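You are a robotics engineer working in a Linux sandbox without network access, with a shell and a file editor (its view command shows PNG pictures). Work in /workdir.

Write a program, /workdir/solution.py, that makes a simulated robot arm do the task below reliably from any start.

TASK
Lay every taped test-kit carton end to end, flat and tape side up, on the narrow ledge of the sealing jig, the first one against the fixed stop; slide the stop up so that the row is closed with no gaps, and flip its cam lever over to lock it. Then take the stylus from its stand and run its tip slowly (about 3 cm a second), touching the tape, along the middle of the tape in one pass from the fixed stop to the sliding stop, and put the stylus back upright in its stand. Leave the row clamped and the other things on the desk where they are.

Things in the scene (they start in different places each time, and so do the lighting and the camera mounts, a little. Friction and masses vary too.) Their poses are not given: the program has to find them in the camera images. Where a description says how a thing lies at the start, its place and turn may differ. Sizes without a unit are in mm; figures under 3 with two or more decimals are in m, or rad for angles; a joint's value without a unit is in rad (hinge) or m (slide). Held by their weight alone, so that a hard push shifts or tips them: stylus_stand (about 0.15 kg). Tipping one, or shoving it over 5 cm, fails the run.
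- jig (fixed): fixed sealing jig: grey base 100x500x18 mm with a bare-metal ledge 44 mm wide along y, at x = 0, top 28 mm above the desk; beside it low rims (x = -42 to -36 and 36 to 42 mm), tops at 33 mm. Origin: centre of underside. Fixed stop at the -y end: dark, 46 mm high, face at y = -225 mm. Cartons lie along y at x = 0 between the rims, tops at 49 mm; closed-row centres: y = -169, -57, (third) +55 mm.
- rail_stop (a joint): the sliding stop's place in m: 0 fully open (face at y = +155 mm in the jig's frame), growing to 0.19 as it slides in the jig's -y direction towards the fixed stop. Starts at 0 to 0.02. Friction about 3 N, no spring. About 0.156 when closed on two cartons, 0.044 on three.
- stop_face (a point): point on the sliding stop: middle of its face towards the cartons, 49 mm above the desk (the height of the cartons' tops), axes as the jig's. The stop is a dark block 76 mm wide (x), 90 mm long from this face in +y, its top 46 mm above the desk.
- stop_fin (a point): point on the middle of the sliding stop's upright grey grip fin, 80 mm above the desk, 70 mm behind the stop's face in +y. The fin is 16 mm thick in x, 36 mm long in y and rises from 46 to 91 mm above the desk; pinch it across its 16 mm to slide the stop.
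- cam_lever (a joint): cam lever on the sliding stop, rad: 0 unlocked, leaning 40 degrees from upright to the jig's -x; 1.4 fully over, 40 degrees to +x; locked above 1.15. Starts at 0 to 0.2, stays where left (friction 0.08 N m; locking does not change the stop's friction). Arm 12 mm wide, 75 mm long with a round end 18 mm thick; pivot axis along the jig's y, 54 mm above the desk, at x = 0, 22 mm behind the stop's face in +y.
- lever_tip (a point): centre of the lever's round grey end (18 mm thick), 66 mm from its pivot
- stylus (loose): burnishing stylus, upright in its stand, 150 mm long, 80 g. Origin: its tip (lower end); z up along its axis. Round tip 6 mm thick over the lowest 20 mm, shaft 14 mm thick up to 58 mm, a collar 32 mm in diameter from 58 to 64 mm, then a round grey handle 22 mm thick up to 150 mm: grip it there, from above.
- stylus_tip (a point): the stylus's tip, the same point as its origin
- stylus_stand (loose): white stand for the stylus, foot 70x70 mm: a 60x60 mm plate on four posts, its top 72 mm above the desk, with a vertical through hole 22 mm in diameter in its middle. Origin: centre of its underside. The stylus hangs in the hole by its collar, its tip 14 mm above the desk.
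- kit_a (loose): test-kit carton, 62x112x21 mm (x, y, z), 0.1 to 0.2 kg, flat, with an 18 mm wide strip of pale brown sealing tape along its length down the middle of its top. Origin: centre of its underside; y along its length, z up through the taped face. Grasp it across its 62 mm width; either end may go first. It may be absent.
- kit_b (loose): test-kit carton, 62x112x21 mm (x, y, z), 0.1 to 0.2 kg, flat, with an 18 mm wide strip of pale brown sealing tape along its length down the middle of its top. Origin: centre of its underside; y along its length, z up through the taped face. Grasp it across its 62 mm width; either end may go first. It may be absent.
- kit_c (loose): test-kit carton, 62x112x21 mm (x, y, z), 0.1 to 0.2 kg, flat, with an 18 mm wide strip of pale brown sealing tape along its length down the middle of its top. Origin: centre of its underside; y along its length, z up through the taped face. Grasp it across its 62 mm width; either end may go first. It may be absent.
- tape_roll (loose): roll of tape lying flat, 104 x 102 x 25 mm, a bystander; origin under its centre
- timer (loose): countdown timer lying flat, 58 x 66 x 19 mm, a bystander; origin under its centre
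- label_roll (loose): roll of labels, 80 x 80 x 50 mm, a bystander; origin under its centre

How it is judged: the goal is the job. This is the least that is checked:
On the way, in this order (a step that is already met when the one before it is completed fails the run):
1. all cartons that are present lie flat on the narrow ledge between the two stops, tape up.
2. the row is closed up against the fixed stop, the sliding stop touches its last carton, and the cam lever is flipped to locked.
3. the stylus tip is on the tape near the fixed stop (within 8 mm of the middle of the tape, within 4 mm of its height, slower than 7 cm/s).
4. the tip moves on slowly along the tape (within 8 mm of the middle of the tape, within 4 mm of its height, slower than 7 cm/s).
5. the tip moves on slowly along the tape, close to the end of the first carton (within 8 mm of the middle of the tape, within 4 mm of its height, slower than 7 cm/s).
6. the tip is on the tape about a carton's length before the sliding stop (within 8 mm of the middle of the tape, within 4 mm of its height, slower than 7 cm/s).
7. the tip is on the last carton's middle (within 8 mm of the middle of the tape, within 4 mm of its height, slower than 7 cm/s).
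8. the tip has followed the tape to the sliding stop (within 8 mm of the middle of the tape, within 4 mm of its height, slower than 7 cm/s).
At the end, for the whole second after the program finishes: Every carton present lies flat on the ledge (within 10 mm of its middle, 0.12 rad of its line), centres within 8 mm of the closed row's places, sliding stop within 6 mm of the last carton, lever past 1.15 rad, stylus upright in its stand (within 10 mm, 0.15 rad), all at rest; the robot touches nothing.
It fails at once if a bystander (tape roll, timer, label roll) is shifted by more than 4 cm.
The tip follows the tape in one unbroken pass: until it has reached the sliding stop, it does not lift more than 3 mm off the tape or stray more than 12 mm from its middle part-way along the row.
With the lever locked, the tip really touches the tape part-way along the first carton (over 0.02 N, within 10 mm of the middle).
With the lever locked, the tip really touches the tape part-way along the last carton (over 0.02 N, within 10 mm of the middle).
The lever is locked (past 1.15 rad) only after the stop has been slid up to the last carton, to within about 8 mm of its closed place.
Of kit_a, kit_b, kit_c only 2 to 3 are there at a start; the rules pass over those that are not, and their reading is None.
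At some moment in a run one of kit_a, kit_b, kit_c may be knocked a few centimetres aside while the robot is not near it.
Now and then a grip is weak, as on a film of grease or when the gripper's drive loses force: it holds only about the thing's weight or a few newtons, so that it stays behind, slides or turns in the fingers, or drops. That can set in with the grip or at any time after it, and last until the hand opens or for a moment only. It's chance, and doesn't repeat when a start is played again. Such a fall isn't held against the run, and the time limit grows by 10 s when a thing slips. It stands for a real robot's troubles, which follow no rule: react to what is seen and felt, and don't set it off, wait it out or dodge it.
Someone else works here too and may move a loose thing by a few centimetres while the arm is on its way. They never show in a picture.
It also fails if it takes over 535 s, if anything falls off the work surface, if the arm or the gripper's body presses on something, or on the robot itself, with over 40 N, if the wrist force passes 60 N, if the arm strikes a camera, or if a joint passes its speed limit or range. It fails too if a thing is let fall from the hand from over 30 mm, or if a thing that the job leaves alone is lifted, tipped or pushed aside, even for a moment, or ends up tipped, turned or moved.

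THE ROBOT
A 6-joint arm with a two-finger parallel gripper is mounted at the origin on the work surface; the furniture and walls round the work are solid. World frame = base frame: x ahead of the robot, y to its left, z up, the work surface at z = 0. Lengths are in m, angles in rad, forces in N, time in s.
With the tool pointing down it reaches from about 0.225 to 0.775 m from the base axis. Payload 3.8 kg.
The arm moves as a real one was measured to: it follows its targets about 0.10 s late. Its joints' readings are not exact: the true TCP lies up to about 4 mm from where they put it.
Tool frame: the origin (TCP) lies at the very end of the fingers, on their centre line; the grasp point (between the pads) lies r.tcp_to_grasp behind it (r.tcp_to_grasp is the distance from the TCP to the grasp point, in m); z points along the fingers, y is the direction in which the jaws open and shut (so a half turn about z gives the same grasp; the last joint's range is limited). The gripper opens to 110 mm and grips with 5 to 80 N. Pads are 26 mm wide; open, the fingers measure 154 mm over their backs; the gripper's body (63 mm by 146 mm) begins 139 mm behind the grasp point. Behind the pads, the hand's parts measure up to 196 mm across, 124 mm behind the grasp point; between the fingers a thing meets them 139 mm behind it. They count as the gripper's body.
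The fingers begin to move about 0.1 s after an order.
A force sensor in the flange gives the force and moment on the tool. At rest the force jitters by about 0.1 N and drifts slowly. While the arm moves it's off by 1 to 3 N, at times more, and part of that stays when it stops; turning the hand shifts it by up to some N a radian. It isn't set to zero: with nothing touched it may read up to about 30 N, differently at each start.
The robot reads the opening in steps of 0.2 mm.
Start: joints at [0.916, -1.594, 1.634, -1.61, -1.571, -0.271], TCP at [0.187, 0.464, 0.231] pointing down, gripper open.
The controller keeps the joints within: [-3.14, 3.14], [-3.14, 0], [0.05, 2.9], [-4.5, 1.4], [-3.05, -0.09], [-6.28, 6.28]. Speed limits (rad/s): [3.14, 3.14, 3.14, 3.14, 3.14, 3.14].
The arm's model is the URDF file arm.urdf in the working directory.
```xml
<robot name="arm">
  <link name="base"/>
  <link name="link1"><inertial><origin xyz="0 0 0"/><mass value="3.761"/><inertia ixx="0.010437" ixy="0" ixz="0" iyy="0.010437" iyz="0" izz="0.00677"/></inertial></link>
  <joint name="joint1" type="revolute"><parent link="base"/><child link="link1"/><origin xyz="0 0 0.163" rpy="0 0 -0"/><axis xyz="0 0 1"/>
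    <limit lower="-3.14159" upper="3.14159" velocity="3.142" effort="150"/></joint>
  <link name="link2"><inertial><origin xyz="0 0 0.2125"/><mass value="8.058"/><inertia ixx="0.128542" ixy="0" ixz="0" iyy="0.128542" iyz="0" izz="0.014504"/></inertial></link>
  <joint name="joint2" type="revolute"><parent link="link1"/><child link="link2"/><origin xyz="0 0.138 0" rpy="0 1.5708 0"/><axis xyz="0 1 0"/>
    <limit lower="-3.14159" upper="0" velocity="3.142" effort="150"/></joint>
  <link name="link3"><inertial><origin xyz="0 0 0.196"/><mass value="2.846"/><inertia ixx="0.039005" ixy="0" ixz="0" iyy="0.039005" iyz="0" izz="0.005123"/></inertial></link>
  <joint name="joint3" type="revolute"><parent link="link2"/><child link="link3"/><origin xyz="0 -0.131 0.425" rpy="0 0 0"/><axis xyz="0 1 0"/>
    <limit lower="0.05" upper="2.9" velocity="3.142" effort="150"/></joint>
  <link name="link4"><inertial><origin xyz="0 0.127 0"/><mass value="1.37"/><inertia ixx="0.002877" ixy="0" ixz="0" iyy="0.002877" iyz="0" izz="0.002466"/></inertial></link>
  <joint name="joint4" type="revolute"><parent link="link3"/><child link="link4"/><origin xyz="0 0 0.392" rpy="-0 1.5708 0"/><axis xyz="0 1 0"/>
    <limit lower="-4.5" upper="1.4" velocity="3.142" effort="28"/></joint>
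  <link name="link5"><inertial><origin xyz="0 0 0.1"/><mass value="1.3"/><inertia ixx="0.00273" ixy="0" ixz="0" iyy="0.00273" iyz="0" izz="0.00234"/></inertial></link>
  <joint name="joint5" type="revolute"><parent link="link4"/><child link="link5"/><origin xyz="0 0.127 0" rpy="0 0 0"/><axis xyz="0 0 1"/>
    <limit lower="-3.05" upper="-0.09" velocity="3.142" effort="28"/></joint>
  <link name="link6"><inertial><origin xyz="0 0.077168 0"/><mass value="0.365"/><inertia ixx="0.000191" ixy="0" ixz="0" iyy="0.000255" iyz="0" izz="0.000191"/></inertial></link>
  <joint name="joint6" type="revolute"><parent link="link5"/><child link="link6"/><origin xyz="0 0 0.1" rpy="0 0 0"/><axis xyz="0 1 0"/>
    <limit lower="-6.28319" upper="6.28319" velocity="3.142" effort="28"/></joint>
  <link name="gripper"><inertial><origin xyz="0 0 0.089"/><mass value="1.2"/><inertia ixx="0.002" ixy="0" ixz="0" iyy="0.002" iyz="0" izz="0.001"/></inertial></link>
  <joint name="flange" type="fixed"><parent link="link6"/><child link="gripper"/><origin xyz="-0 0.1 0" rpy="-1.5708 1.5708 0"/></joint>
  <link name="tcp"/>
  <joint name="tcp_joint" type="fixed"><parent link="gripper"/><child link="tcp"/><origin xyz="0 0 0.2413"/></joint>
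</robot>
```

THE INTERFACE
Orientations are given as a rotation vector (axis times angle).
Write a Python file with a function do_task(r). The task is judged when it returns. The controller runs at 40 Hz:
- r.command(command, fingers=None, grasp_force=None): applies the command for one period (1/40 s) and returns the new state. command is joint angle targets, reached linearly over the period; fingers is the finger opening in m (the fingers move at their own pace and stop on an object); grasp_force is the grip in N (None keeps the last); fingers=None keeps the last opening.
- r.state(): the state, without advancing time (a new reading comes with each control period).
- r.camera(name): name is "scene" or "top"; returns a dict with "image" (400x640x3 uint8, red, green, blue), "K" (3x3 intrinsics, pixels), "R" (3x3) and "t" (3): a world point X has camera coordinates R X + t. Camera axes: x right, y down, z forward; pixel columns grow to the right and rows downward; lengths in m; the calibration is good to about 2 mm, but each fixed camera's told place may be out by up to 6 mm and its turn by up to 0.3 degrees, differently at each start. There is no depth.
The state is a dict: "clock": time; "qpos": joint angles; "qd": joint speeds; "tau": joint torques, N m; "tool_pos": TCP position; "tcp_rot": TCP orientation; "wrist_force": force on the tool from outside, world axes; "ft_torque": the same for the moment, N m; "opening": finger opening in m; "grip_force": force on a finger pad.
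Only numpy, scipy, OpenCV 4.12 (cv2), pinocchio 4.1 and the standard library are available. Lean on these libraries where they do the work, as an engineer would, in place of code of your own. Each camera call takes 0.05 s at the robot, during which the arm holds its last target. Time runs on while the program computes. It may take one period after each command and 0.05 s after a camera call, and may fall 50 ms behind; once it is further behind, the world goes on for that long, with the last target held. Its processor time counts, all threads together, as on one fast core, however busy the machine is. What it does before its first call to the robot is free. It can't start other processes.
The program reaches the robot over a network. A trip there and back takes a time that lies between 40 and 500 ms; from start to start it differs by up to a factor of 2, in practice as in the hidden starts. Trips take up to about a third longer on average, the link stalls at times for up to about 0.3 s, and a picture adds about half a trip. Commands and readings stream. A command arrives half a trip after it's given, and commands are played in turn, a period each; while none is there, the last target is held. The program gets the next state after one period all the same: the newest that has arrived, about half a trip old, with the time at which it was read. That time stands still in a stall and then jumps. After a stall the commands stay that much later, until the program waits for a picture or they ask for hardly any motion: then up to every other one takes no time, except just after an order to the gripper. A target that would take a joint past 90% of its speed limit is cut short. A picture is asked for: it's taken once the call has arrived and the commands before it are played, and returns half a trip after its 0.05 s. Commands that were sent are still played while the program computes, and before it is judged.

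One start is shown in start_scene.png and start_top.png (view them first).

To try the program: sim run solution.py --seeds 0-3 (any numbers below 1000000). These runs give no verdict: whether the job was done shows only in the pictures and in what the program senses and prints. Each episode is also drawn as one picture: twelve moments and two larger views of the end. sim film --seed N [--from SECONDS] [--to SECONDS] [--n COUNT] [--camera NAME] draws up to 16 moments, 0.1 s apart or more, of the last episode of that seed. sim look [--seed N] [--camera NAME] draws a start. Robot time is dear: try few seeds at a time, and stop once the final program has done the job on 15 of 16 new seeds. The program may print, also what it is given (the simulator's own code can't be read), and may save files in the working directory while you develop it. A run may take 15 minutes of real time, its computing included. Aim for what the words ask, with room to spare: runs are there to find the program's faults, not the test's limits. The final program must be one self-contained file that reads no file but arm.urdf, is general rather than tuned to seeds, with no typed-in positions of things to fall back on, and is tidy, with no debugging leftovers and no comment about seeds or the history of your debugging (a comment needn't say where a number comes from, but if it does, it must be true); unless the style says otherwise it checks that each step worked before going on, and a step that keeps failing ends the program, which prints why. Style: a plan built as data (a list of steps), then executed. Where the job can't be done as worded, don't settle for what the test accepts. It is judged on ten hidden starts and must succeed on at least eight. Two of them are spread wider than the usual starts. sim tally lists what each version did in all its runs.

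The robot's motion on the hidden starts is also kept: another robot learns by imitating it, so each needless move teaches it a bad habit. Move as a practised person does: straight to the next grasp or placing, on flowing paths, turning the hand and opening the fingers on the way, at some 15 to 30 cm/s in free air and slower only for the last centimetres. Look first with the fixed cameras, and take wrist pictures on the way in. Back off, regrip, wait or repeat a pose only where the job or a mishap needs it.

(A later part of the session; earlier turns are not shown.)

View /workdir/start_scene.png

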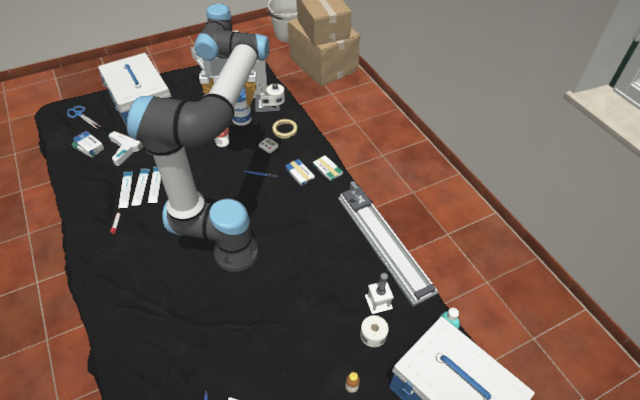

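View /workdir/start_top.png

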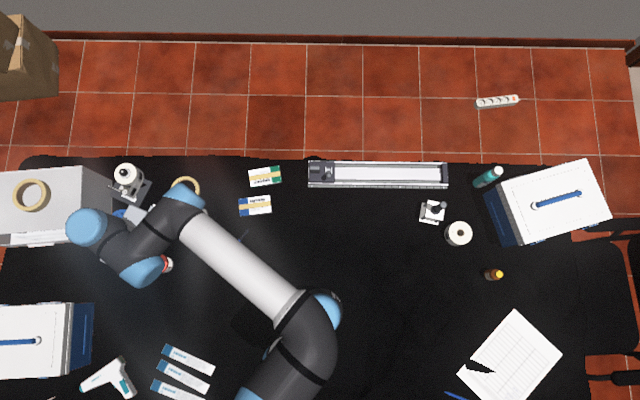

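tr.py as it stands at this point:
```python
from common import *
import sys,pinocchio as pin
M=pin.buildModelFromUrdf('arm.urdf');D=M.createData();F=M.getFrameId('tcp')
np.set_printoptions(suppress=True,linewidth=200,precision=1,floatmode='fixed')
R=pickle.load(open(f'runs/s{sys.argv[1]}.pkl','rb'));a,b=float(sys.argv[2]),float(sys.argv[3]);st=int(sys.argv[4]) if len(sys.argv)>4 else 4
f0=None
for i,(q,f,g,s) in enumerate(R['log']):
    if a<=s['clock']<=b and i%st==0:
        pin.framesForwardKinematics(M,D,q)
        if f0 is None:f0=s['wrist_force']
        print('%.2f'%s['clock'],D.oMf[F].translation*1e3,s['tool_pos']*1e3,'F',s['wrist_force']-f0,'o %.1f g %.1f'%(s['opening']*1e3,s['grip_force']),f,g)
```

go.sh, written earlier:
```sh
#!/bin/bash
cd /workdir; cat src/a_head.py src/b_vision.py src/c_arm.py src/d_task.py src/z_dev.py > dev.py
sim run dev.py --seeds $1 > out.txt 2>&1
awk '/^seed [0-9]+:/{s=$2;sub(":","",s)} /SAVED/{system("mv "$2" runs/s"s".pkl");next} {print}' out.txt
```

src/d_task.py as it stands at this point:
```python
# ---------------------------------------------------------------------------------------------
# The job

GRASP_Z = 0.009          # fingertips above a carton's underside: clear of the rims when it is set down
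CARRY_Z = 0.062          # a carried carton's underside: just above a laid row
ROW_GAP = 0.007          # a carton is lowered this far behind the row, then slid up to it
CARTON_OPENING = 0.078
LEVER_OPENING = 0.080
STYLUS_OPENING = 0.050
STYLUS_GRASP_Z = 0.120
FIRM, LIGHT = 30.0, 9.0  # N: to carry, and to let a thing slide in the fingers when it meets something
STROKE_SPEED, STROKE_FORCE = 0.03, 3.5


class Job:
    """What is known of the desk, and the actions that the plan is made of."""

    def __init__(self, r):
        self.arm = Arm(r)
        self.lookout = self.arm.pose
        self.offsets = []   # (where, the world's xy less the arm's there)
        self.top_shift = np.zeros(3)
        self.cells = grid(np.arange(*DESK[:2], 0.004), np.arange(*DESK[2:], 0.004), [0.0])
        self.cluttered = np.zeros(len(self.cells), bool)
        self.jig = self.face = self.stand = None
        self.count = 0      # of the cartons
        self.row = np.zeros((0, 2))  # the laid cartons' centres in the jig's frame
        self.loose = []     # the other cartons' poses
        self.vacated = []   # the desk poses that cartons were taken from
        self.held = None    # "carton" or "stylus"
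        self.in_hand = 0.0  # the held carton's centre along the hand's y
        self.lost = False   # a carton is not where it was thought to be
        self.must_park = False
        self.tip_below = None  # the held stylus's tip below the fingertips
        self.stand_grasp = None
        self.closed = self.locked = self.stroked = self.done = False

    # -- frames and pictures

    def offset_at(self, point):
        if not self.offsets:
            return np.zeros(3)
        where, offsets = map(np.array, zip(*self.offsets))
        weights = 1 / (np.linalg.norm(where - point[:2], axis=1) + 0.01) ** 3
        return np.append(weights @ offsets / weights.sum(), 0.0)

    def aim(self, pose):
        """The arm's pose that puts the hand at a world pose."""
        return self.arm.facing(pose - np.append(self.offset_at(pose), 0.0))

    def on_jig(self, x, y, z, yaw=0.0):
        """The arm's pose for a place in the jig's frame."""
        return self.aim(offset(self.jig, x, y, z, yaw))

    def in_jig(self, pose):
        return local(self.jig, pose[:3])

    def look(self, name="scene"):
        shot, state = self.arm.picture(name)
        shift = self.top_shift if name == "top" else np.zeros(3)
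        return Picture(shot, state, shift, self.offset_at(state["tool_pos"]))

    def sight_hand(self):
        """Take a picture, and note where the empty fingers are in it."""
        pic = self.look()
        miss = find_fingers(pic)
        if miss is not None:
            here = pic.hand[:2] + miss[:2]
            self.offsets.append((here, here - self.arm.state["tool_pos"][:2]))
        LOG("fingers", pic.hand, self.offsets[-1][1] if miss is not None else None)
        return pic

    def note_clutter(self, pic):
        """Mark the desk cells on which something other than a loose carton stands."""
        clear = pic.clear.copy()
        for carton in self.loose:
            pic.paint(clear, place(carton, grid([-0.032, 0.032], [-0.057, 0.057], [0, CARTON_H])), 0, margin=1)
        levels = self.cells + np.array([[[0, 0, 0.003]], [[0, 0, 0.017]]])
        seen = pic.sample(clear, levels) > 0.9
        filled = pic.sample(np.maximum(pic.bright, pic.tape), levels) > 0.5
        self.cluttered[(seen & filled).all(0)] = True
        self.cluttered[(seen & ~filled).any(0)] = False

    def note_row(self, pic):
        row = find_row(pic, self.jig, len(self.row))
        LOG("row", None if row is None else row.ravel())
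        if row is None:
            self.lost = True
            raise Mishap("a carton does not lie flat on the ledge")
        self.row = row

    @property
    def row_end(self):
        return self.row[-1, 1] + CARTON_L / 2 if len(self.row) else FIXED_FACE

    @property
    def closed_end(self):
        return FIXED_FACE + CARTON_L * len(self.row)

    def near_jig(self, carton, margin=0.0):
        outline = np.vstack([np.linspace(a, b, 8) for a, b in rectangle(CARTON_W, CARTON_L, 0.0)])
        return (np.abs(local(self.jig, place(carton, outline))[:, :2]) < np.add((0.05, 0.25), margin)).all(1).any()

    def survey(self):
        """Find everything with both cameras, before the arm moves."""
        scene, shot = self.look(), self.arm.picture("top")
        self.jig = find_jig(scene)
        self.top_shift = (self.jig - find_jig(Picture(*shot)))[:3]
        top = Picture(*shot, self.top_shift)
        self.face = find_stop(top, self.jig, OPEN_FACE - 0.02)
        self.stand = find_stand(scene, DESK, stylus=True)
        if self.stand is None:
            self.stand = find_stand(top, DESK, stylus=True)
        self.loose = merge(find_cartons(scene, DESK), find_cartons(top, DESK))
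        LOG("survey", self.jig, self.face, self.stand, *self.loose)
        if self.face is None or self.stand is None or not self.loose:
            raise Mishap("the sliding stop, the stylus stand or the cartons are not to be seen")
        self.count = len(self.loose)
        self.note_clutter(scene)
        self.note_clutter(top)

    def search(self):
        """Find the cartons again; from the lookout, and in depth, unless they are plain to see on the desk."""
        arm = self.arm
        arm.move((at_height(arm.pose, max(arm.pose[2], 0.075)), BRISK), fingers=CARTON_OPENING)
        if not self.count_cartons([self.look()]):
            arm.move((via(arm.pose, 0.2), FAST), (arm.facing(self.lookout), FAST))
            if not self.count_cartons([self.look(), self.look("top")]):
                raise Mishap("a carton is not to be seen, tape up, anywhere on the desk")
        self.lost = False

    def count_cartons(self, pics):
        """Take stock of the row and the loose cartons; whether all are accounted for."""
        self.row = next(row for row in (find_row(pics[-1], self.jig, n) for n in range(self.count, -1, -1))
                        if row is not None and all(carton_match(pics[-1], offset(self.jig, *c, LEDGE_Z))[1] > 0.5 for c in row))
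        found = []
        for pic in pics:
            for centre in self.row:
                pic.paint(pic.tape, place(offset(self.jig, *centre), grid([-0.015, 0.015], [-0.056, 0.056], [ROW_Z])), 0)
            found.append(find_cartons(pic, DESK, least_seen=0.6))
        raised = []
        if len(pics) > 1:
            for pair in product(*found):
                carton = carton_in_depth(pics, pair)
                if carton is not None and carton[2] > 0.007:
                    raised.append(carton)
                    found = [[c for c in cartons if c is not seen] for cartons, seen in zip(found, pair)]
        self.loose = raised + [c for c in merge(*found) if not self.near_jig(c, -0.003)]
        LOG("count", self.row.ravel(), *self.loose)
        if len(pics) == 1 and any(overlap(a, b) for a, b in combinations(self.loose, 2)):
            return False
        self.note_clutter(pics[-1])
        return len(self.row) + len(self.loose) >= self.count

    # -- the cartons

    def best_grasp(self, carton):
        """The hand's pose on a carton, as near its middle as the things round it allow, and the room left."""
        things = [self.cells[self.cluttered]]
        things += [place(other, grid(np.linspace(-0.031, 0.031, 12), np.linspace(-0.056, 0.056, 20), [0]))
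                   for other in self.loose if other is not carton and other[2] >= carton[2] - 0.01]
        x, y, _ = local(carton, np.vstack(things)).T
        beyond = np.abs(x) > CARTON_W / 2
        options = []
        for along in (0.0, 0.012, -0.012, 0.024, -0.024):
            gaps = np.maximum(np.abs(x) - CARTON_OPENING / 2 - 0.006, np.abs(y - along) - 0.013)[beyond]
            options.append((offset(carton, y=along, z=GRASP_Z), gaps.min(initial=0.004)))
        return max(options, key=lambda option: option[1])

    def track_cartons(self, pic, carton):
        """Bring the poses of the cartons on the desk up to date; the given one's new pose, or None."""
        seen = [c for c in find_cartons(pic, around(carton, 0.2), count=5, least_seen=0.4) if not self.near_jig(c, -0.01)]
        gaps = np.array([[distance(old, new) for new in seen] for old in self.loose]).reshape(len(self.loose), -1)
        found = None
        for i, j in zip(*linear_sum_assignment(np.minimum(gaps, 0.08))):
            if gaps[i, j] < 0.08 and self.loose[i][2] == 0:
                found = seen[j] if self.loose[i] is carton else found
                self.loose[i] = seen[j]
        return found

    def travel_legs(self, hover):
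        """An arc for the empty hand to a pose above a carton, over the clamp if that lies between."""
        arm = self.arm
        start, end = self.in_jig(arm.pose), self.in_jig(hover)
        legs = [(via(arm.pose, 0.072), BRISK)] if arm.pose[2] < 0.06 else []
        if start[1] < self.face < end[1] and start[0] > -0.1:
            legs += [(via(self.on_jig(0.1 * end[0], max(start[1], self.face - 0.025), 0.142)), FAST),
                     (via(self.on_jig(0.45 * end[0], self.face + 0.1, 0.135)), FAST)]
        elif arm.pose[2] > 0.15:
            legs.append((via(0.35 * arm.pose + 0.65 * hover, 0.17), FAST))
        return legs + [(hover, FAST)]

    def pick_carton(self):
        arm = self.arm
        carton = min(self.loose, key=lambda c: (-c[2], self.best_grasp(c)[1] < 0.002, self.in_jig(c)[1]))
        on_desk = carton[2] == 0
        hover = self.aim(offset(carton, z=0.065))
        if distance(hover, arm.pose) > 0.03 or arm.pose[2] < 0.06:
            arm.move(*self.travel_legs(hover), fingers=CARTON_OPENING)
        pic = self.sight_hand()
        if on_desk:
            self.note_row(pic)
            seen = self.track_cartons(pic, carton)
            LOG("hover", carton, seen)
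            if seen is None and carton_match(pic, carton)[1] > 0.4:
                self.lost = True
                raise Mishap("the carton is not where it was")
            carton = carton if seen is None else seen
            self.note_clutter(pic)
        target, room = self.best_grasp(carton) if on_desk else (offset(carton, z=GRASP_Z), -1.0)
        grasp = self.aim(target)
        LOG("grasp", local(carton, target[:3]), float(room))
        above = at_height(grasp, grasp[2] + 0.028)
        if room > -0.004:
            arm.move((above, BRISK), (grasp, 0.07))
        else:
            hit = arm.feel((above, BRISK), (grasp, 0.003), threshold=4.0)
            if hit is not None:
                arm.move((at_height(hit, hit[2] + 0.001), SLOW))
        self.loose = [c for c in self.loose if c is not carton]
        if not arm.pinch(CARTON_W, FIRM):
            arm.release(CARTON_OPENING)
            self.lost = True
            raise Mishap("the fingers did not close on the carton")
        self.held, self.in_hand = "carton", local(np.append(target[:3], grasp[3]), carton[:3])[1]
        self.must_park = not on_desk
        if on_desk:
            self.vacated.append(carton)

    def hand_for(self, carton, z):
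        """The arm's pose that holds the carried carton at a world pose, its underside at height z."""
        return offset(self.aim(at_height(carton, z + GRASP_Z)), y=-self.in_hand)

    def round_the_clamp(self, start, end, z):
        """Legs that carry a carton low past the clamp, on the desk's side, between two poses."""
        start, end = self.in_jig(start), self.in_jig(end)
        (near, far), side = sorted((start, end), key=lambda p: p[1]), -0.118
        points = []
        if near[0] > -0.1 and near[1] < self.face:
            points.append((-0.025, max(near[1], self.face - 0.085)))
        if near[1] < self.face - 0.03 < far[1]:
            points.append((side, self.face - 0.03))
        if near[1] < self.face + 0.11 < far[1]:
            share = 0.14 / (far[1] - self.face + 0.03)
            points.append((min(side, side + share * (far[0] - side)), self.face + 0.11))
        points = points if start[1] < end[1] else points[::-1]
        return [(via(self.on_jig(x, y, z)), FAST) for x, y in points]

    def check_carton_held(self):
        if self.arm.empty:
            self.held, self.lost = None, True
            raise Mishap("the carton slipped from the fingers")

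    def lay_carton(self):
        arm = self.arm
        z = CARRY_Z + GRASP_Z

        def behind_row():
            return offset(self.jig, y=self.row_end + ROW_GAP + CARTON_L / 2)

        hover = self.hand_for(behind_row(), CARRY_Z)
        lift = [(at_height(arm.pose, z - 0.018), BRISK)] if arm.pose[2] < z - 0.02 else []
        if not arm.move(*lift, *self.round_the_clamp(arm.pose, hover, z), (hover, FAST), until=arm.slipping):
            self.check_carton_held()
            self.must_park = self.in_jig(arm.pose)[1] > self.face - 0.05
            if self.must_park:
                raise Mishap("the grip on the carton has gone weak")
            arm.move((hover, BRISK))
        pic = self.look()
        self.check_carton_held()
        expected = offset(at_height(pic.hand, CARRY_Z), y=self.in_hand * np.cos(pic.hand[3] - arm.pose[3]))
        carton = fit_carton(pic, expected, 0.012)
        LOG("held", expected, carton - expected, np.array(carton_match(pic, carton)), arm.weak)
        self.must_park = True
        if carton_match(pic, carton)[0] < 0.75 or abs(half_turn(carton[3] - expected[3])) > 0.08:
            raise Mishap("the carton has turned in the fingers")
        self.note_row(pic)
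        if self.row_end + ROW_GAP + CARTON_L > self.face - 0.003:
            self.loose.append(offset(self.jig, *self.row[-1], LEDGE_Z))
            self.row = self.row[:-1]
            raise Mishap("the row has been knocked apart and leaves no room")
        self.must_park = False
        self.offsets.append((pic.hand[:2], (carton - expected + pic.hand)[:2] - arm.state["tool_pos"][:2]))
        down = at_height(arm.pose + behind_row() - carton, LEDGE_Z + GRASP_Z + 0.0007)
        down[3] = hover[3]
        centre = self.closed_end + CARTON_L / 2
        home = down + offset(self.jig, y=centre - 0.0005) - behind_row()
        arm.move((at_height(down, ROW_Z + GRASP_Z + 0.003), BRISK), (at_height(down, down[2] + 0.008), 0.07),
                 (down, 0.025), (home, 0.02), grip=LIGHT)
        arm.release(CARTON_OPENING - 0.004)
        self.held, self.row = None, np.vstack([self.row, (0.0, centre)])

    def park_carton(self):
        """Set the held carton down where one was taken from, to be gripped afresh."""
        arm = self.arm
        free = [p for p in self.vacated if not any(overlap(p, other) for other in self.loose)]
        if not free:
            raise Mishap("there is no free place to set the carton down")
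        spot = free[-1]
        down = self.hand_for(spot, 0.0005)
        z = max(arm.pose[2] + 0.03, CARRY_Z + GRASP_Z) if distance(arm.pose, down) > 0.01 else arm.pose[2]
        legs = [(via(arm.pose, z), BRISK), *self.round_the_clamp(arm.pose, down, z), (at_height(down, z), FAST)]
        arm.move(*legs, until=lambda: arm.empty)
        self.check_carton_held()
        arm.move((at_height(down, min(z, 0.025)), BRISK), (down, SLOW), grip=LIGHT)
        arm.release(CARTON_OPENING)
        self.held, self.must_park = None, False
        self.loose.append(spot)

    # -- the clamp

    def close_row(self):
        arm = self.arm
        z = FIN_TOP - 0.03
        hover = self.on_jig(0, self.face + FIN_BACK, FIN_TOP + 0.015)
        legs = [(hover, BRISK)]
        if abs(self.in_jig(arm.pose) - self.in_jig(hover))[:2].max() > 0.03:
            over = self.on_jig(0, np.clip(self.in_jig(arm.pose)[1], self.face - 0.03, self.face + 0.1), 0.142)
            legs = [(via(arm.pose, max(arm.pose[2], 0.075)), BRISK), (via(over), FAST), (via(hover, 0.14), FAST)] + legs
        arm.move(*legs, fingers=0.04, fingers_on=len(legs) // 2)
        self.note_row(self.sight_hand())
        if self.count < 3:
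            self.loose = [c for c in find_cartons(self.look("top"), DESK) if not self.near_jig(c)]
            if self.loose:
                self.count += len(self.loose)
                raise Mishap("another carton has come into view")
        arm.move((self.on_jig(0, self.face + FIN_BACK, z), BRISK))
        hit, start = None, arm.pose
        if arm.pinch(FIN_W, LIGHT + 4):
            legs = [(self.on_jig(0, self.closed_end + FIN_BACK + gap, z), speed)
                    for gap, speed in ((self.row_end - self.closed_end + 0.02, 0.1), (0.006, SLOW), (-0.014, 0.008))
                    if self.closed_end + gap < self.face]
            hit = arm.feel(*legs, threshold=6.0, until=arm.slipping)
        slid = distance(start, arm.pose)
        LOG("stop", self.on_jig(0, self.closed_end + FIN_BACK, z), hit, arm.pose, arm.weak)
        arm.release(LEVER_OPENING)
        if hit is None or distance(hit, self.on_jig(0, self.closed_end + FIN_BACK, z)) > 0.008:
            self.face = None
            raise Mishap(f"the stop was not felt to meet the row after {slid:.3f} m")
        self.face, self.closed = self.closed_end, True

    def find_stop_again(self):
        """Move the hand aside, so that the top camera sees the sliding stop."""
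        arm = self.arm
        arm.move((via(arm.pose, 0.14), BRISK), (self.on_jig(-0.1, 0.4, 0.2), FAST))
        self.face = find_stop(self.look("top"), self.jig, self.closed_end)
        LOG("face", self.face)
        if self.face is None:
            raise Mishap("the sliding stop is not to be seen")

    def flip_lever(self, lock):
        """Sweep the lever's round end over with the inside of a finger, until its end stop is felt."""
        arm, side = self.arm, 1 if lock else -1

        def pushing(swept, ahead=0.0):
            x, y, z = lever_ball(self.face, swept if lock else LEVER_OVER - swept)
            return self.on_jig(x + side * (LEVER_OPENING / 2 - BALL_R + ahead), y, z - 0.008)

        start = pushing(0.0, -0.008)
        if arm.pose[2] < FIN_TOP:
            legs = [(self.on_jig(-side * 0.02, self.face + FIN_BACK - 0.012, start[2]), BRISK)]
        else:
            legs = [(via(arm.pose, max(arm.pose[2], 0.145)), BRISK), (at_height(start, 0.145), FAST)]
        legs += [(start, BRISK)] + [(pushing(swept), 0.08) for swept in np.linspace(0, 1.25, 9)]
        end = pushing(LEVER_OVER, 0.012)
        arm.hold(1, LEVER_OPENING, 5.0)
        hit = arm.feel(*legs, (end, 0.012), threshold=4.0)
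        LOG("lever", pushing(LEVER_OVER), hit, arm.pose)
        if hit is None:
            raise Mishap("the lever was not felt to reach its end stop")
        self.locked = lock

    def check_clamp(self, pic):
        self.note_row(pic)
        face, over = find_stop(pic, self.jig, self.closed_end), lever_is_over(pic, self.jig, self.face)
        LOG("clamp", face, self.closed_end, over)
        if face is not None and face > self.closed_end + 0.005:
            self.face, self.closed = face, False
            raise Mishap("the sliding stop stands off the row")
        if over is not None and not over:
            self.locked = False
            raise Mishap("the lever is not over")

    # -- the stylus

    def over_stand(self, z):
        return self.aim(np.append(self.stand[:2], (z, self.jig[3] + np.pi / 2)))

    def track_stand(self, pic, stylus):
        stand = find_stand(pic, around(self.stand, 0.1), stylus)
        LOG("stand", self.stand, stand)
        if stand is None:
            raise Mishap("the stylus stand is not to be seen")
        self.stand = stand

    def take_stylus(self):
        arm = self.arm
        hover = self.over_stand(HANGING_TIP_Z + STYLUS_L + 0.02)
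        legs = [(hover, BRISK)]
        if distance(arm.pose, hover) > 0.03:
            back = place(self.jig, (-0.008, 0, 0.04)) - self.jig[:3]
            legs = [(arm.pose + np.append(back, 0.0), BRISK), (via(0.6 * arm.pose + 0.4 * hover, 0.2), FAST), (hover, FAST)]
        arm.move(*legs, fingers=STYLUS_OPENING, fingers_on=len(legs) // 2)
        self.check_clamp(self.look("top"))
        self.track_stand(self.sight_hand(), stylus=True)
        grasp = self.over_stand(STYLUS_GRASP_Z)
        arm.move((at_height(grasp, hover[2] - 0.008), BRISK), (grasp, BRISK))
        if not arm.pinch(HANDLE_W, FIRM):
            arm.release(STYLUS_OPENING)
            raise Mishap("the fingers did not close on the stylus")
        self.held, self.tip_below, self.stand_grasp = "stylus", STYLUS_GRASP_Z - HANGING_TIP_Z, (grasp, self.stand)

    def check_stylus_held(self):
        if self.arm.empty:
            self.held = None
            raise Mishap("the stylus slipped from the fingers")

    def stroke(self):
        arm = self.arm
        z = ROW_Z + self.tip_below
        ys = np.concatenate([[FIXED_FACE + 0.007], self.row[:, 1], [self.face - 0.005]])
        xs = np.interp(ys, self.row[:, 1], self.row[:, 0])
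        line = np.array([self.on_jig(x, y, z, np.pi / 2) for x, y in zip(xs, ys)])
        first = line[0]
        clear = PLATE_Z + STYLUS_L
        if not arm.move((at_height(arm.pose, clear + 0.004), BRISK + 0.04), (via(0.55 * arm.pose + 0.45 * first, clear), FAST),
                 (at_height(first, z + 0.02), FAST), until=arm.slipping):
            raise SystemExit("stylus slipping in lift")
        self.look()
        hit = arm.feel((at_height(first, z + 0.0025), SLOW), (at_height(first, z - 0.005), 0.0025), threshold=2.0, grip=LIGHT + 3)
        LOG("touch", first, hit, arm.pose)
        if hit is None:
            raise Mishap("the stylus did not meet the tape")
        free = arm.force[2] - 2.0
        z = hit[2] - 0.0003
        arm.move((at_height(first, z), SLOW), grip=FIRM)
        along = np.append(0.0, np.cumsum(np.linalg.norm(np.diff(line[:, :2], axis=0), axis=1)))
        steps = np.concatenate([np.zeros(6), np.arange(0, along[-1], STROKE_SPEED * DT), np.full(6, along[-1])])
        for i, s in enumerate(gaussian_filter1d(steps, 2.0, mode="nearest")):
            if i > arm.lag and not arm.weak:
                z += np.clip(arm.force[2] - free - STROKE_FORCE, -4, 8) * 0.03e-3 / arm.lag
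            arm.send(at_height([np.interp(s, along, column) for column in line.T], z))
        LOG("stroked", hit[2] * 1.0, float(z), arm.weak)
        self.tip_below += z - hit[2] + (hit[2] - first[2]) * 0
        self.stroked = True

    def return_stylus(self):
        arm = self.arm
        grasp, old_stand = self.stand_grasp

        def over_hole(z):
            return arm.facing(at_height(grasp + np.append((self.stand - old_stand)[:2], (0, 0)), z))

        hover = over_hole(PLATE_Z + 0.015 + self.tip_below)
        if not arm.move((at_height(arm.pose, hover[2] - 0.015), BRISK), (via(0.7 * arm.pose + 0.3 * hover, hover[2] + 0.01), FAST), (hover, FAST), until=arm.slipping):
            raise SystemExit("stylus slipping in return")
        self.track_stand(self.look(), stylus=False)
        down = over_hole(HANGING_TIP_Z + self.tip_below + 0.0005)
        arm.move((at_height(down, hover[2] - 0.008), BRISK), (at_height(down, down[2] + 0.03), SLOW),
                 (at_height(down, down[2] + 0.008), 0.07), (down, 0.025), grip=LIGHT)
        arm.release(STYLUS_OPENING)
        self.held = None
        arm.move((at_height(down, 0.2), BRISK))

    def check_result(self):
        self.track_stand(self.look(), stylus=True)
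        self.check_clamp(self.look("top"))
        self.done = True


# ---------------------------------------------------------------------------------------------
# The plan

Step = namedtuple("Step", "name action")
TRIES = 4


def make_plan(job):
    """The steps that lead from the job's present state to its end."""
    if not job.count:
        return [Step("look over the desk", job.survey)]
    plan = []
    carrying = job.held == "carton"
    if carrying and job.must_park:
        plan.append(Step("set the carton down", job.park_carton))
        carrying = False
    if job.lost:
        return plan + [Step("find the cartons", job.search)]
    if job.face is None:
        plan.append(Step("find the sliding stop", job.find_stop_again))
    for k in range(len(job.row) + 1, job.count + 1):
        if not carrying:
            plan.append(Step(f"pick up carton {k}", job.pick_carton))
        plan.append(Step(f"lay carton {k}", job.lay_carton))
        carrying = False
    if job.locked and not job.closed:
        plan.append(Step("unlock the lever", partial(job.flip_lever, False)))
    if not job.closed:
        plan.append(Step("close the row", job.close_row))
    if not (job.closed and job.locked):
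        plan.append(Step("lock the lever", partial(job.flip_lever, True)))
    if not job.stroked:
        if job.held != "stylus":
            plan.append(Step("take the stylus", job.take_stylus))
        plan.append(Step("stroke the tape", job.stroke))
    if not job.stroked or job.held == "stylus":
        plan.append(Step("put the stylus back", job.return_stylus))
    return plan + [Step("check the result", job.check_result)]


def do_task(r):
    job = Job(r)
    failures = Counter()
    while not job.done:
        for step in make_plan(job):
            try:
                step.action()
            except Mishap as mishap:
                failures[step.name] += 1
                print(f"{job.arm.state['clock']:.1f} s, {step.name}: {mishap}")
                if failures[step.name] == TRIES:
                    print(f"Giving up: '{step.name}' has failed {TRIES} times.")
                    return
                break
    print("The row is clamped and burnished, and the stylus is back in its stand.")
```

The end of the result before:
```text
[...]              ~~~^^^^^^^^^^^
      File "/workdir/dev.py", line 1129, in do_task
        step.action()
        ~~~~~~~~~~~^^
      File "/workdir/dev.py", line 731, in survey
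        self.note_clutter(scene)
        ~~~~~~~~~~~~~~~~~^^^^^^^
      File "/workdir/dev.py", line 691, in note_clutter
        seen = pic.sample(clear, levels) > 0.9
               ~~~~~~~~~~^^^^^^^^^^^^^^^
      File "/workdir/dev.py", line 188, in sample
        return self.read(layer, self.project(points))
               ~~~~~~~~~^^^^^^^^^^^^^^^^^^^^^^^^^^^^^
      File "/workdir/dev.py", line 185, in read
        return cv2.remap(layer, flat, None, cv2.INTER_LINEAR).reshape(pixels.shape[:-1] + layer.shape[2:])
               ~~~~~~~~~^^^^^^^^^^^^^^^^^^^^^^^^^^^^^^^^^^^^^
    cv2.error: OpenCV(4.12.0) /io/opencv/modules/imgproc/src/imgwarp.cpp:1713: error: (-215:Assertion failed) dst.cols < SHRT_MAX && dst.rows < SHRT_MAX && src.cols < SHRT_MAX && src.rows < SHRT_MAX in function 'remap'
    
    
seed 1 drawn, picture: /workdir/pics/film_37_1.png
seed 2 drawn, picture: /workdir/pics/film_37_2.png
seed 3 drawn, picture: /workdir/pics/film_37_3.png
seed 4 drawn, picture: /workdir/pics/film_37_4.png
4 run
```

```bash
cd /workdir; sed -i 's/np.arange(\*DESK\[:2\], 0.004), np.arange(\*DESK\[2:\], 0.004)/np.arange(*DESK[:2], 0.005), np.arange(*DESK[2:], 0.005)/' src/d_task.py; ./go.sh 3
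```

```text
seed 3: ran (60.93 s, 0.57 s of it while the program computed)
  peaks (forces smoothed over 0.04 s; joint_speed as a share of its limit): {'wrist_N': 24.65, 'joint_speed': 0.34}; upsets: ['kit_a was moved 25 mm at 2.9 s', 'kit_c knocked at 55.0 s']
  printed:
       0.7 survey [ 469.4 -194.4    0.    16.5] 141.0 [ 341.2 -290.2    0.  1365.2] [ 375.3  272.9    0.  2496.4] [ 436.   168.6    0.  2394. ] [ 433.   382.7    0.  1486.9]
       4.0 fingers [ 436.   168.6   65.  2394. ] [-0.7 -5.3]
       4.0 row []
       4.0 hover [ 436.   168.6    0.  2394. ] [ 435.4  168.5    0.  2405.8]
       4.0 grasp [0. 0. 9.] 4.0
      10.1 held [  472.   -356.3    62.  -3125.1] [  2.3   0.7   0.  -24. ] [817.7 619.8] False
      10.1 row []
      16.2 fingers [ 362.6  294.2   65.  2495.5] [ 1.2 -3.4]
      16.2 row [  -0.8 -167. ]
      16.2 hover [ 362.6  294.2    0.  2495.5] [ 362.7  294.2    0.  2492.2]
      16.2 grasp [0. 0. 9.] 4.0
      22.2 held [  470.1  -242.3    62.  -3125.1] [-0.9  1.6  0.   5.2] [882.7 604.2] False
      22.2 row [  -0.9 -166. ]
      28.2 fingers [  432.3   382.5    65.  -1662. ] [ 1.3 -4.1]
      28.2 row [  -0.8 -167.     0.7  -55. ]
      28.2 hover [ 432.3  382.5    0.  1479.6] [ 432.9  383.2    0.  1479.3]
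      28.2 grasp [0. 0. 9.] 4.0
    31.5 s, lay carton 3: the grip on the carton has gone weak
    32.0 s, set the carton down: the carton slipped from the fingers
      33.0 row bad 6.3 -55.4 45.8 1000.0
      33.0 count [  -0.8 -167.     0.7  -55. ] [ 432.6  384.1    0.  1490.1]
      33.9 fingers [  432.9   383.2    75.  -1662.3] [ 1.9 -2.3]
      33.9 row [  -0.8 -167.     0.7  -55. ]
      33.9 hover [ 432.6  384.1    0.  1490.1] [ 432.6  384.1    0.  1490.1]
      33.9 grasp [0. 0. 9.] 4.0
      40.0 held [  468.3  -130.4    62.  -3125.1] [  0.1  -2.8   0.  -28. ] [921.1 652.3] False
      40.0 row [  -0.8 -166.     0.7  -54. ]
      44.5 fingers [  465.9    16.6   106.  -3125.1] [-0.3 -5.3]
      44.5 row [  -0.7 -167.     0.9  -55.     0.2   57. ]
      49.3 stop [ 466.7   -8.2   61.  3158.1] [ 465.8   -7.4   60.7 3158.1] [ 466.8  -13.7   61.  3158.1] False
      53.0 lever [ 540.4  -54.8   96.5 3158.1] [ 542.   -54.7   98.8 3158.1] [ 550.3  -54.7   97.1 3158.1]
      55.1 row [   0.  -169.    -0.1  -55.    -0.7   57. ]
      55.1 ball 125.1 36.2
      55.1 clamp 112.0 111.0 True
      56.0 fingers [ 341.2 -290.2  184.  1587.3] [-0.1 -3.9]
      56.0 stand [ 341.2 -290.2    0.  1365.2] [ 340.8 -290.3    0.  1368.9]
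    Traceback (most recent call last):
      File "/workdir/dev.py", line 1156, in do_task
        try: _do(_Proxy(r))
             ~~~^^^^^^^^^^^
      File "/workdir/dev.py", line 1129, in do_task
        step.action()
        ~~~~~~~~~~~^^
      File "/workdir/dev.py", line 1040, in stroke
        raise SystemExit("stylus slipping in lift")
    SystemExit: stylus slipping in lift
    
seed 3 drawn, picture: /workdir/pics/film_38_3.png
1 run
```

```bash
cd /workdir; python tr.py 3 56.8 61 3;python tr.py 3 30 33 4; python tr.py 3 46 53.7 6
```

```text
56.90 [ 340.2 -286.1  184.0] [ 340.2 -286.1  184.0] F [0.0 0.0 0.0] o 50.0 g 0.0 None None
56.98 [ 340.2 -286.1  183.7] [ 340.2 -286.1  184.0] F [-0.1 -0.2  0.3] o 50.0 g 0.0 None None
57.05 [ 340.3 -286.1  182.4] [ 340.2 -286.1  184.0] F [-0.3 -0.2  0.3] o 50.0 g 0.0 None None
57.12 [ 340.4 -286.2  179.0] [ 340.2 -286.1  184.0] F [-0.0 -0.1  0.3] o 50.0 g 0.0 None None
57.21 [ 340.6 -286.3  172.7] [ 340.2 -286.1  184.0] F [-0.3  0.1  0.2] o 50.0 g 0.0 None None
57.28 [ 340.8 -286.3  164.2] [ 340.2 -286.1  184.0] F [-0.1 -0.2  0.2] o 50.0 g 0.0 None None
57.36 [ 340.8 -286.4  154.8] [ 340.2 -286.1  184.0] F [-0.0 -0.3  0.1] o 50.0 g 0.0 None None
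57.43 [ 340.9 -286.4  145.1] [ 340.2 -286.1  184.0] F [-0.1 -0.2  0.5] o 50.0 g 0.0 None None
57.48 [ 340.9 -286.4  136.0] [ 340.2 -286.1  184.0] F [ 0.0 -0.4  0.3] o 50.0 g 0.0 None None
57.58 [ 340.9 -286.4  128.3] [ 340.2 -286.1  183.6] F [-0.0  0.3  0.5] o 50.0 g 0.0 None None
57.64 [ 340.9 -286.4  123.2] [ 340.3 -286.1  182.7] F [-0.2 -0.8  0.7] o 50.0 g 0.0 None None
57.73 [ 340.9 -286.4  120.8] [ 340.5 -286.3  178.9] F [-0.6 -0.6  1.0] o 50.0 g 0.0 None None
57.81 [ 340.9 -286.4  120.1] [ 340.7 -286.4  173.0] F [-0.2 -1.0  0.7] o 50.0 g 0.0 None None
57.88 [ 340.9 -286.4  120.0] [ 340.9 -286.5  164.9] F [ 0.2 -0.5  0.1] o 50.0 g 0.0 None None
57.96 [ 340.9 -286.4  120.0] [ 340.9 -286.5  155.7] F [-0.7 -0.4 -0.0] o 50.0 g 0.0 0.0 30.0
58.03 [ 340.9 -286.4  120.0] [ 340.9 -286.4  146.2] F [-0.8  0.3 -1.4] o 50.0 g 0.0 0.0 30.0
58.10 [ 340.9 -286.4  120.0] [ 340.9 -286.4  138.0] F [-0.8 -0.6 -0.6] o 50.0 g 0.0 0.0 30.0
58.17 [ 340.9 -286.4  120.0] [ 340.8 -286.3  130.2] F [-0.5  0.5 -0.6] o 50.0 g 0.0 0.0 30.0
58.25 [ 340.9 -286.4  120.0] [ 340.8 -286.3  124.7] F [-0.4 -0.4 -0.2] o 50.0 g 0.0 0.0 30.0
58.33 [ 340.9 -286.4  120.0] [ 340.8 -286.3  121.5] F [-0.1 -0.7 -0.1] o 50.0 g 0.0 0.0 30.0
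58.38 [ 340.9 -286.4  120.0] [ 340.8 -286.3  120.6] F [-0.4 -0.1 -0.2] o 50.0 g 0.0 0.0 30.0
58.46 [ 340.9 -286.4  120.0] [ 340.8 -286.3  120.1] F [-0.1 -0.1 -0.4] o 50.0 g 0.0 0.0 30.0
58.56 [ 340.9 -286.4  120.0] [ 340.9 -286.4  120.0] F [-0.0 -0.5 -0.1] o 38.4 g 0.0 0.0 30.0
58.61 [ 340.9 -286.4  120.0] [ 340.9 -286.4  120.0] F [-0.3 -0.7  0.0] o 20.9 g 2.8 0.0 30.0
58.71 [ 340.9 -286.4  120.0] [ 340.9 -286.4  120.0] F [-0.7 -0.3 -0.1] o 18.5 g 30.0 0.0 30.0
58.78 [ 340.9 -286.4  120.0] [ 340.9 -286.4  120.0] F [-0.4 -0.3  0.1] o 18.5 g 30.0 None None
58.86 [ 340.9 -286.4  120.2] [ 340.9 -286.4  120.0] F [-0.3 -0.2 -0.2] o 20.5 g 6.7 None None
58.93 [ 340.9 -286.4  121.3] [ 340.9 -286.4  120.0] F [-0.4 -0.3 -0.0] o 20.7 g 6.2 None None
58.98 [ 340.9 -286.4  124.7] [ 340.9 -286.4  120.0] F [-0.7 -0.1 -0.1] o 20.7 g 6.1 None None
59.08 [ 340.9 -286.4  128.5] [ 340.9 -286.4  120.0] F [-0.6 -0.3 -0.1] o 20.7 g 6.1 None None
30.03 [431.7 387.4   9.7] [431.6 386.7  53.3] F [0.0 0.0 0.0] o 78.0 g 0.0 None None
30.13 [431.7 387.4   9.1] [431.7 387.0  43.4] F [-0.1 -0.7 -1.9] o 78.0 g 0.0 None None
30.22 [431.7 387.4   9.0] [431.6 387.2  35.4] F [-0.5 -0.8 -2.0] o 78.0 g 0.0 0.0 30.0
30.33 [431.7 387.4   9.0] [431.7 387.3  26.0] F [-0.8 -1.3 -2.6] o 78.0 g 0.0 0.0 30.0
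30.43 [431.7 387.4   9.0] [431.7 387.3  19.7] F [-0.0 -1.8 -1.8] o 78.0 g 0.0 0.0 30.0
30.53 [431.7 387.4   9.0] [431.7 387.4  13.6] F [-0.8 -1.4 -2.6] o 78.0 g 0.0 0.0 30.0
30.63 [431.7 387.4   9.0] [431.6 387.3  10.4] F [-0.4 -0.5 -2.0] o 78.0 g 0.0 0.0 30.0
30.73 [431.7 387.4   9.0] [431.6 387.3   9.3] F [-0.5 -0.7 -1.4] o 78.0 g 0.0 0.0 30.0
30.82 [431.7 387.4   9.0] [431.7 387.3   9.0] F [-0.3 -0.3 -1.7] o 78.0 g 0.0 0.0 30.0
30.93 [431.7 387.4   9.0] [431.7 387.4   9.0] F [-0.8 -0.3 -1.4] o 60.1 g 30.0 0.0 30.0
31.03 [431.7 387.4   9.0] [431.7 387.4   9.0] F [-0.9 -0.1 -1.2] o 60.1 g 30.0 None None
31.12 [431.7 387.4   9.3] [431.7 387.4   9.0] F [-1.0 -0.2 -1.6] o 60.3 g 14.6 None None
31.23 [431.7 387.4  11.4] [431.7 387.4   9.0] F [-0.7 -0.3 -1.4] o 60.5 g 12.7 None None
31.31 [431.7 387.4  17.9] [431.7 387.4   9.0] F [-0.7 -0.1 -1.4] o 60.5 g 12.7 None None
31.43 [431.7 387.3  23.9] [431.7 387.4   9.0] F [-0.8 -0.4 -1.6] o 60.5 g 12.7 None None
31.53 [431.7 387.3  24.4] [431.7 387.4   9.0] F [-0.8 -0.2 -1.2] o 60.5 g 12.7 None None
31.63 [431.7 387.3  24.4] [431.7 387.4   9.0] F [-0.5  0.0 -1.8] o 60.5 g 12.7 None None
31.72 [431.7 387.3  24.4] [431.6 387.3   9.2] F [-0.4 -0.3 -2.7] o 60.5 g 12.7 None None
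31.83 [431.7 387.4  24.4] [431.5 387.3  11.5] F [-0.4 -0.4 -4.7] o 60.3 g 12.6 None None
31.93 [431.7 387.4  24.4] [431.5 387.3  17.3] F [-0.4 -1.3 -4.8] o 58.1 g 12.5 None None
32.03 [431.7 387.4  24.4] [431.9 387.4  23.0] F [-0.3 -0.9 -1.2] o 9.1 g 0.0 0.078 None
32.12 [431.7 387.4  24.9] [431.8 387.4  24.3] F [-0.7 -0.6 -2.4] o 1.6 g 0.0 0.078 None
32.23 [431.7 387.4  27.9] [431.7 387.3  24.4] F [-0.4 -0.7 -3.1] o 0.4 g 0.0 0.078 None
32.33 [431.7 387.4  35.7] [431.7 387.3  24.4] F [-0.9 -0.6 -3.0] o 0.4 g 0.0 0.078 None
32.43 [431.7 387.4  47.2] [431.7 387.4  24.4] F [-0.8 -0.6 -3.2] o 0.4 g 0.0 0.078 None
32.52 [431.7 387.4  59.4] [431.7 387.4  24.4] F [-0.7 -0.7 -2.8] o 0.4 g 0.0 0.078 None
32.61 [431.7 387.4  68.9] [431.7 387.4  24.4] F [-0.6 -0.9 -3.0] o 1.0 g 0.0 0.078 None
32.73 [431.7 387.4  73.7] [431.6 387.3  25.0] F [-0.6 -0.4 -2.8] o 39.2 g 0.0 0.078 None
32.83 [431.7 387.4  74.9] [431.5 387.3  28.0] F [-0.8 -0.3 -3.2] o 71.5 g 0.0 0.078 None
32.92 [431.7 387.4  75.0] [431.5 387.3  34.5] F [-0.6 -1.2 -3.1] o 77.0 g 0.0 None None
46.02 [466.2  21.8  63.3] [465.6  21.7 105.9] F [0.0 0.0 0.0] o 40.0 g 0.0 None None
46.17 [466.3  21.8  61.0] [465.8  21.7 103.8] F [-0.3  0.4  0.1] o 40.0 g 0.0 None None
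46.33 [466.3  21.8  61.0] [466.0  21.7  94.0] F [-0.1  0.2  1.0] o 40.0 g 0.0 0.0 13.0
46.45 [466.3  21.8  61.0] [466.1  21.8  80.3] F [ 0.2 -0.3 -0.2] o 40.0 g 0.0 0.0 13.0
46.63 [466.3  21.8  61.0] [466.1  21.9  64.5] F [-0.3 -0.7 -0.0] o 40.0 g 0.0 0.0 13.0
46.78 [466.3  21.8  61.0] [466.2  21.8  61.2] F [0.3 0.1 0.2] o 40.0 g 0.0 0.0 13.0
46.92 [466.3  21.8  61.0] [466.3  21.8  61.0] F [ 0.5 -0.4  0.2] o 25.8 g 0.0 0.0 13.0
47.08 [466.3  21.8  61.0] [465.3  21.8  60.8] F [-10.4  -0.3   7.5] o 15.2 g 13.0 0.0 13.0
47.23 [466.3  21.4  61.0] [465.3  21.8  60.8] F [-10.4  -0.3   7.1] o 15.2 g 13.0 None None
47.38 [466.3  17.6  61.0] [465.3  21.8  60.8] F [-10.5  -0.2   7.2] o 15.2 g 13.0 None None
47.52 [466.5  10.4  61.0] [465.3  21.8  60.8] F [-10.7  -0.2   7.1] o 15.2 g 13.0 None None
47.66 [466.6   4.1  61.0] [465.3  21.8  60.8] F [-10.6  -0.1   7.1] o 15.2 g 13.0 None None
47.83 [466.6  -0.8  61.0] [465.3  21.6  60.8] F [-10.5   3.5   8.0] o 15.2 g 13.0 None None
47.98 [466.7  -3.2  61.0] [465.4  18.1  60.8] F [-10.4   3.7   6.6] o 15.2 g 13.0 None None
48.13 [466.7  -4.5  61.0] [465.5  11.6  60.8] F [-11.1   3.8   7.7] o 15.2 g 13.0 None None
48.28 [466.7  -5.7  61.0] [465.6   5.5  60.8] F [-10.1   3.3   8.0] o 15.2 g 13.0 None None
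48.43 [466.7  -6.9  61.0] [465.7   0.3  60.8] F [-10.0   3.8   7.6] o 15.2 g 13.0 None None
48.57 [466.7  -8.1  61.0] [465.7  -2.3  60.8] F [-10.8   3.8   7.3] o 15.2 g 13.0 None None
48.73 [466.7  -9.3  61.0] [465.7  -4.0  60.8] F [-11.0   3.6   7.7] o 15.2 g 13.0 None None
48.85 [466.7 -10.5  61.0] [465.8  -4.9  60.8] F [-10.0   3.8   7.6] o 15.2 g 13.0 None None
49.02 [466.8 -11.7  61.0] [465.8  -6.3  60.8] F [-9.6  3.3  7.0] o 15.2 g 13.0 None None
49.17 [466.8 -12.9  61.0] [465.8  -7.2  60.8] F [-10.0   7.0   8.4] o 15.2 g 13.0 None None
49.33 [466.8 -13.7  61.0] [465.8  -7.5  60.7] F [-10.6  13.6  10.3] o 15.2 g 13.0 0.08 None
49.48 [466.8 -13.7  61.0] [465.8  -7.9  60.7] F [-10.3  21.0  11.6] o 15.2 g 13.0 None None
49.62 [466.3 -13.9  61.8] [465.8  -8.8  60.5] F [-8.6 21.0  6.9] o 15.2 g 13.0 None None
49.77 [462.5 -15.2  68.7] [465.8  -9.8  60.4] F [-7.4 21.6  4.6] o 15.2 g 13.0 None None
49.92 [454.5 -18.5  82.8] [465.8 -10.6  60.3] F [-6.8 22.3  3.7] o 15.2 g 13.0 None None
50.08 [448.5 -27.4  93.7] [466.8 -13.7  61.0] F [ 0.3  0.0 -0.3] o 66.4 g 0.0 None None
50.23 [447.9 -43.1  96.4] [466.3 -13.8  61.7] F [ 0.4  0.5 -0.7] o 79.4 g 0.0 None None
50.38 [453.0 -53.9  97.5] [463.0 -14.9  67.3] F [ 1.3  0.1 -1.6] o 80.0 g 0.0 None None
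50.53 [462.5 -55.9 101.5] [455.8 -18.0  80.4] F [ 0.5  0.1 -0.3] o 80.0 g 0.0 None None
50.68 [473.2 -55.7 106.6] [449.6 -25.9  92.1] F [0.6 1.4 0.1] o 80.0 g 0.0 None None
50.83 [484.6 -55.6 110.0] [448.1 -39.6  96.1] F [ 0.2 -0.3 -0.7] o 80.0 g 0.0 None None
50.98 [496.4 -55.4 111.4] [452.1 -52.3  97.3] F [-0.1 -0.4 -0.7] o 80.0 g 0.0 None None
51.13 [508.2 -55.2 110.6] [460.7 -55.5 100.7] F [-3.4  1.3  1.3] o 80.0 g 1.5 None None
51.27 [519.7 -55.1 107.7] [470.5 -55.8 105.5] F [-3.8 -0.3  1.2] o 80.0 g 1.8 None None
51.42 [529.0 -54.9 103.9] [481.2 -55.7 109.2] F [-2.7 -0.1  2.1] o 80.0 g 1.2 None None
51.57 [533.6 -54.9 102.0] [493.0 -55.5 111.2] F [-1.8  0.4  0.3] o 80.0 g 0.9 None None
51.73 [535.6 -54.9 101.3] [506.2 -55.3 110.8] F [-1.3  0.4  1.5] o 80.0 g 0.7 None None
51.88 [537.3 -54.8 100.8] [517.1 -55.1 108.4] F [-0.9 -0.7  1.8] o 80.0 g 0.6 None None
52.02 [539.0 -54.8 100.3] [527.0 -55.0 104.8] F [-1.1 -0.3  1.0] o 80.0 g 0.5 None None
52.18 [540.8 -54.8  99.8] [532.8 -54.9 102.2] F [-1.2  0.2  0.7] o 80.0 g 0.5 None None
52.32 [542.5 -54.8  99.3] [534.9 -54.9 101.4] F [-1.3  0.4  0.2] o 80.0 g 0.5 None None
52.48 [544.2 -54.7  98.8] [536.8 -54.8 100.8] F [-1.9 -0.4 -0.3] o 80.0 g 0.7 None None
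52.60 [546.0 -54.7  98.3] [538.1 -54.8 100.4] F [-2.6  0.2 -0.7] o 80.0 g 0.9 None None
52.78 [547.7 -54.7  97.8] [540.1 -54.8  99.7] F [-2.6 -0.9 -2.0] o 80.0 g 1.2 None None
52.92 [549.4 -54.7  97.3] [541.5 -54.7  99.1] F [-4.0  0.2 -1.0] o 80.0 g 1.9 None None
53.08 [550.3 -54.7  97.1] [542.8 -54.7  98.4] F [-10.3   0.0   2.1] o 80.6 g 5.0 None None
53.23 [549.8 -54.7  99.5] [544.6 -54.7  98.1] F [-9.9  0.2  4.6] o 84.1 g 5.2 None None
53.37 [547.5 -54.8 110.8] [546.2 -54.7  97.8] F [-10.1   0.8   6.7] o 87.5 g 5.5 None None
53.53 [542.1 -57.5 128.9] [548.2 -54.7  97.4] F [-10.0   0.3   8.1] o 91.4 g 5.8 None None
53.67 [528.4 -71.9 147.5] [549.3 -54.7  97.3] F [-10.3   0.6   9.1] o 93.6 g 5.9 0.05 None
```

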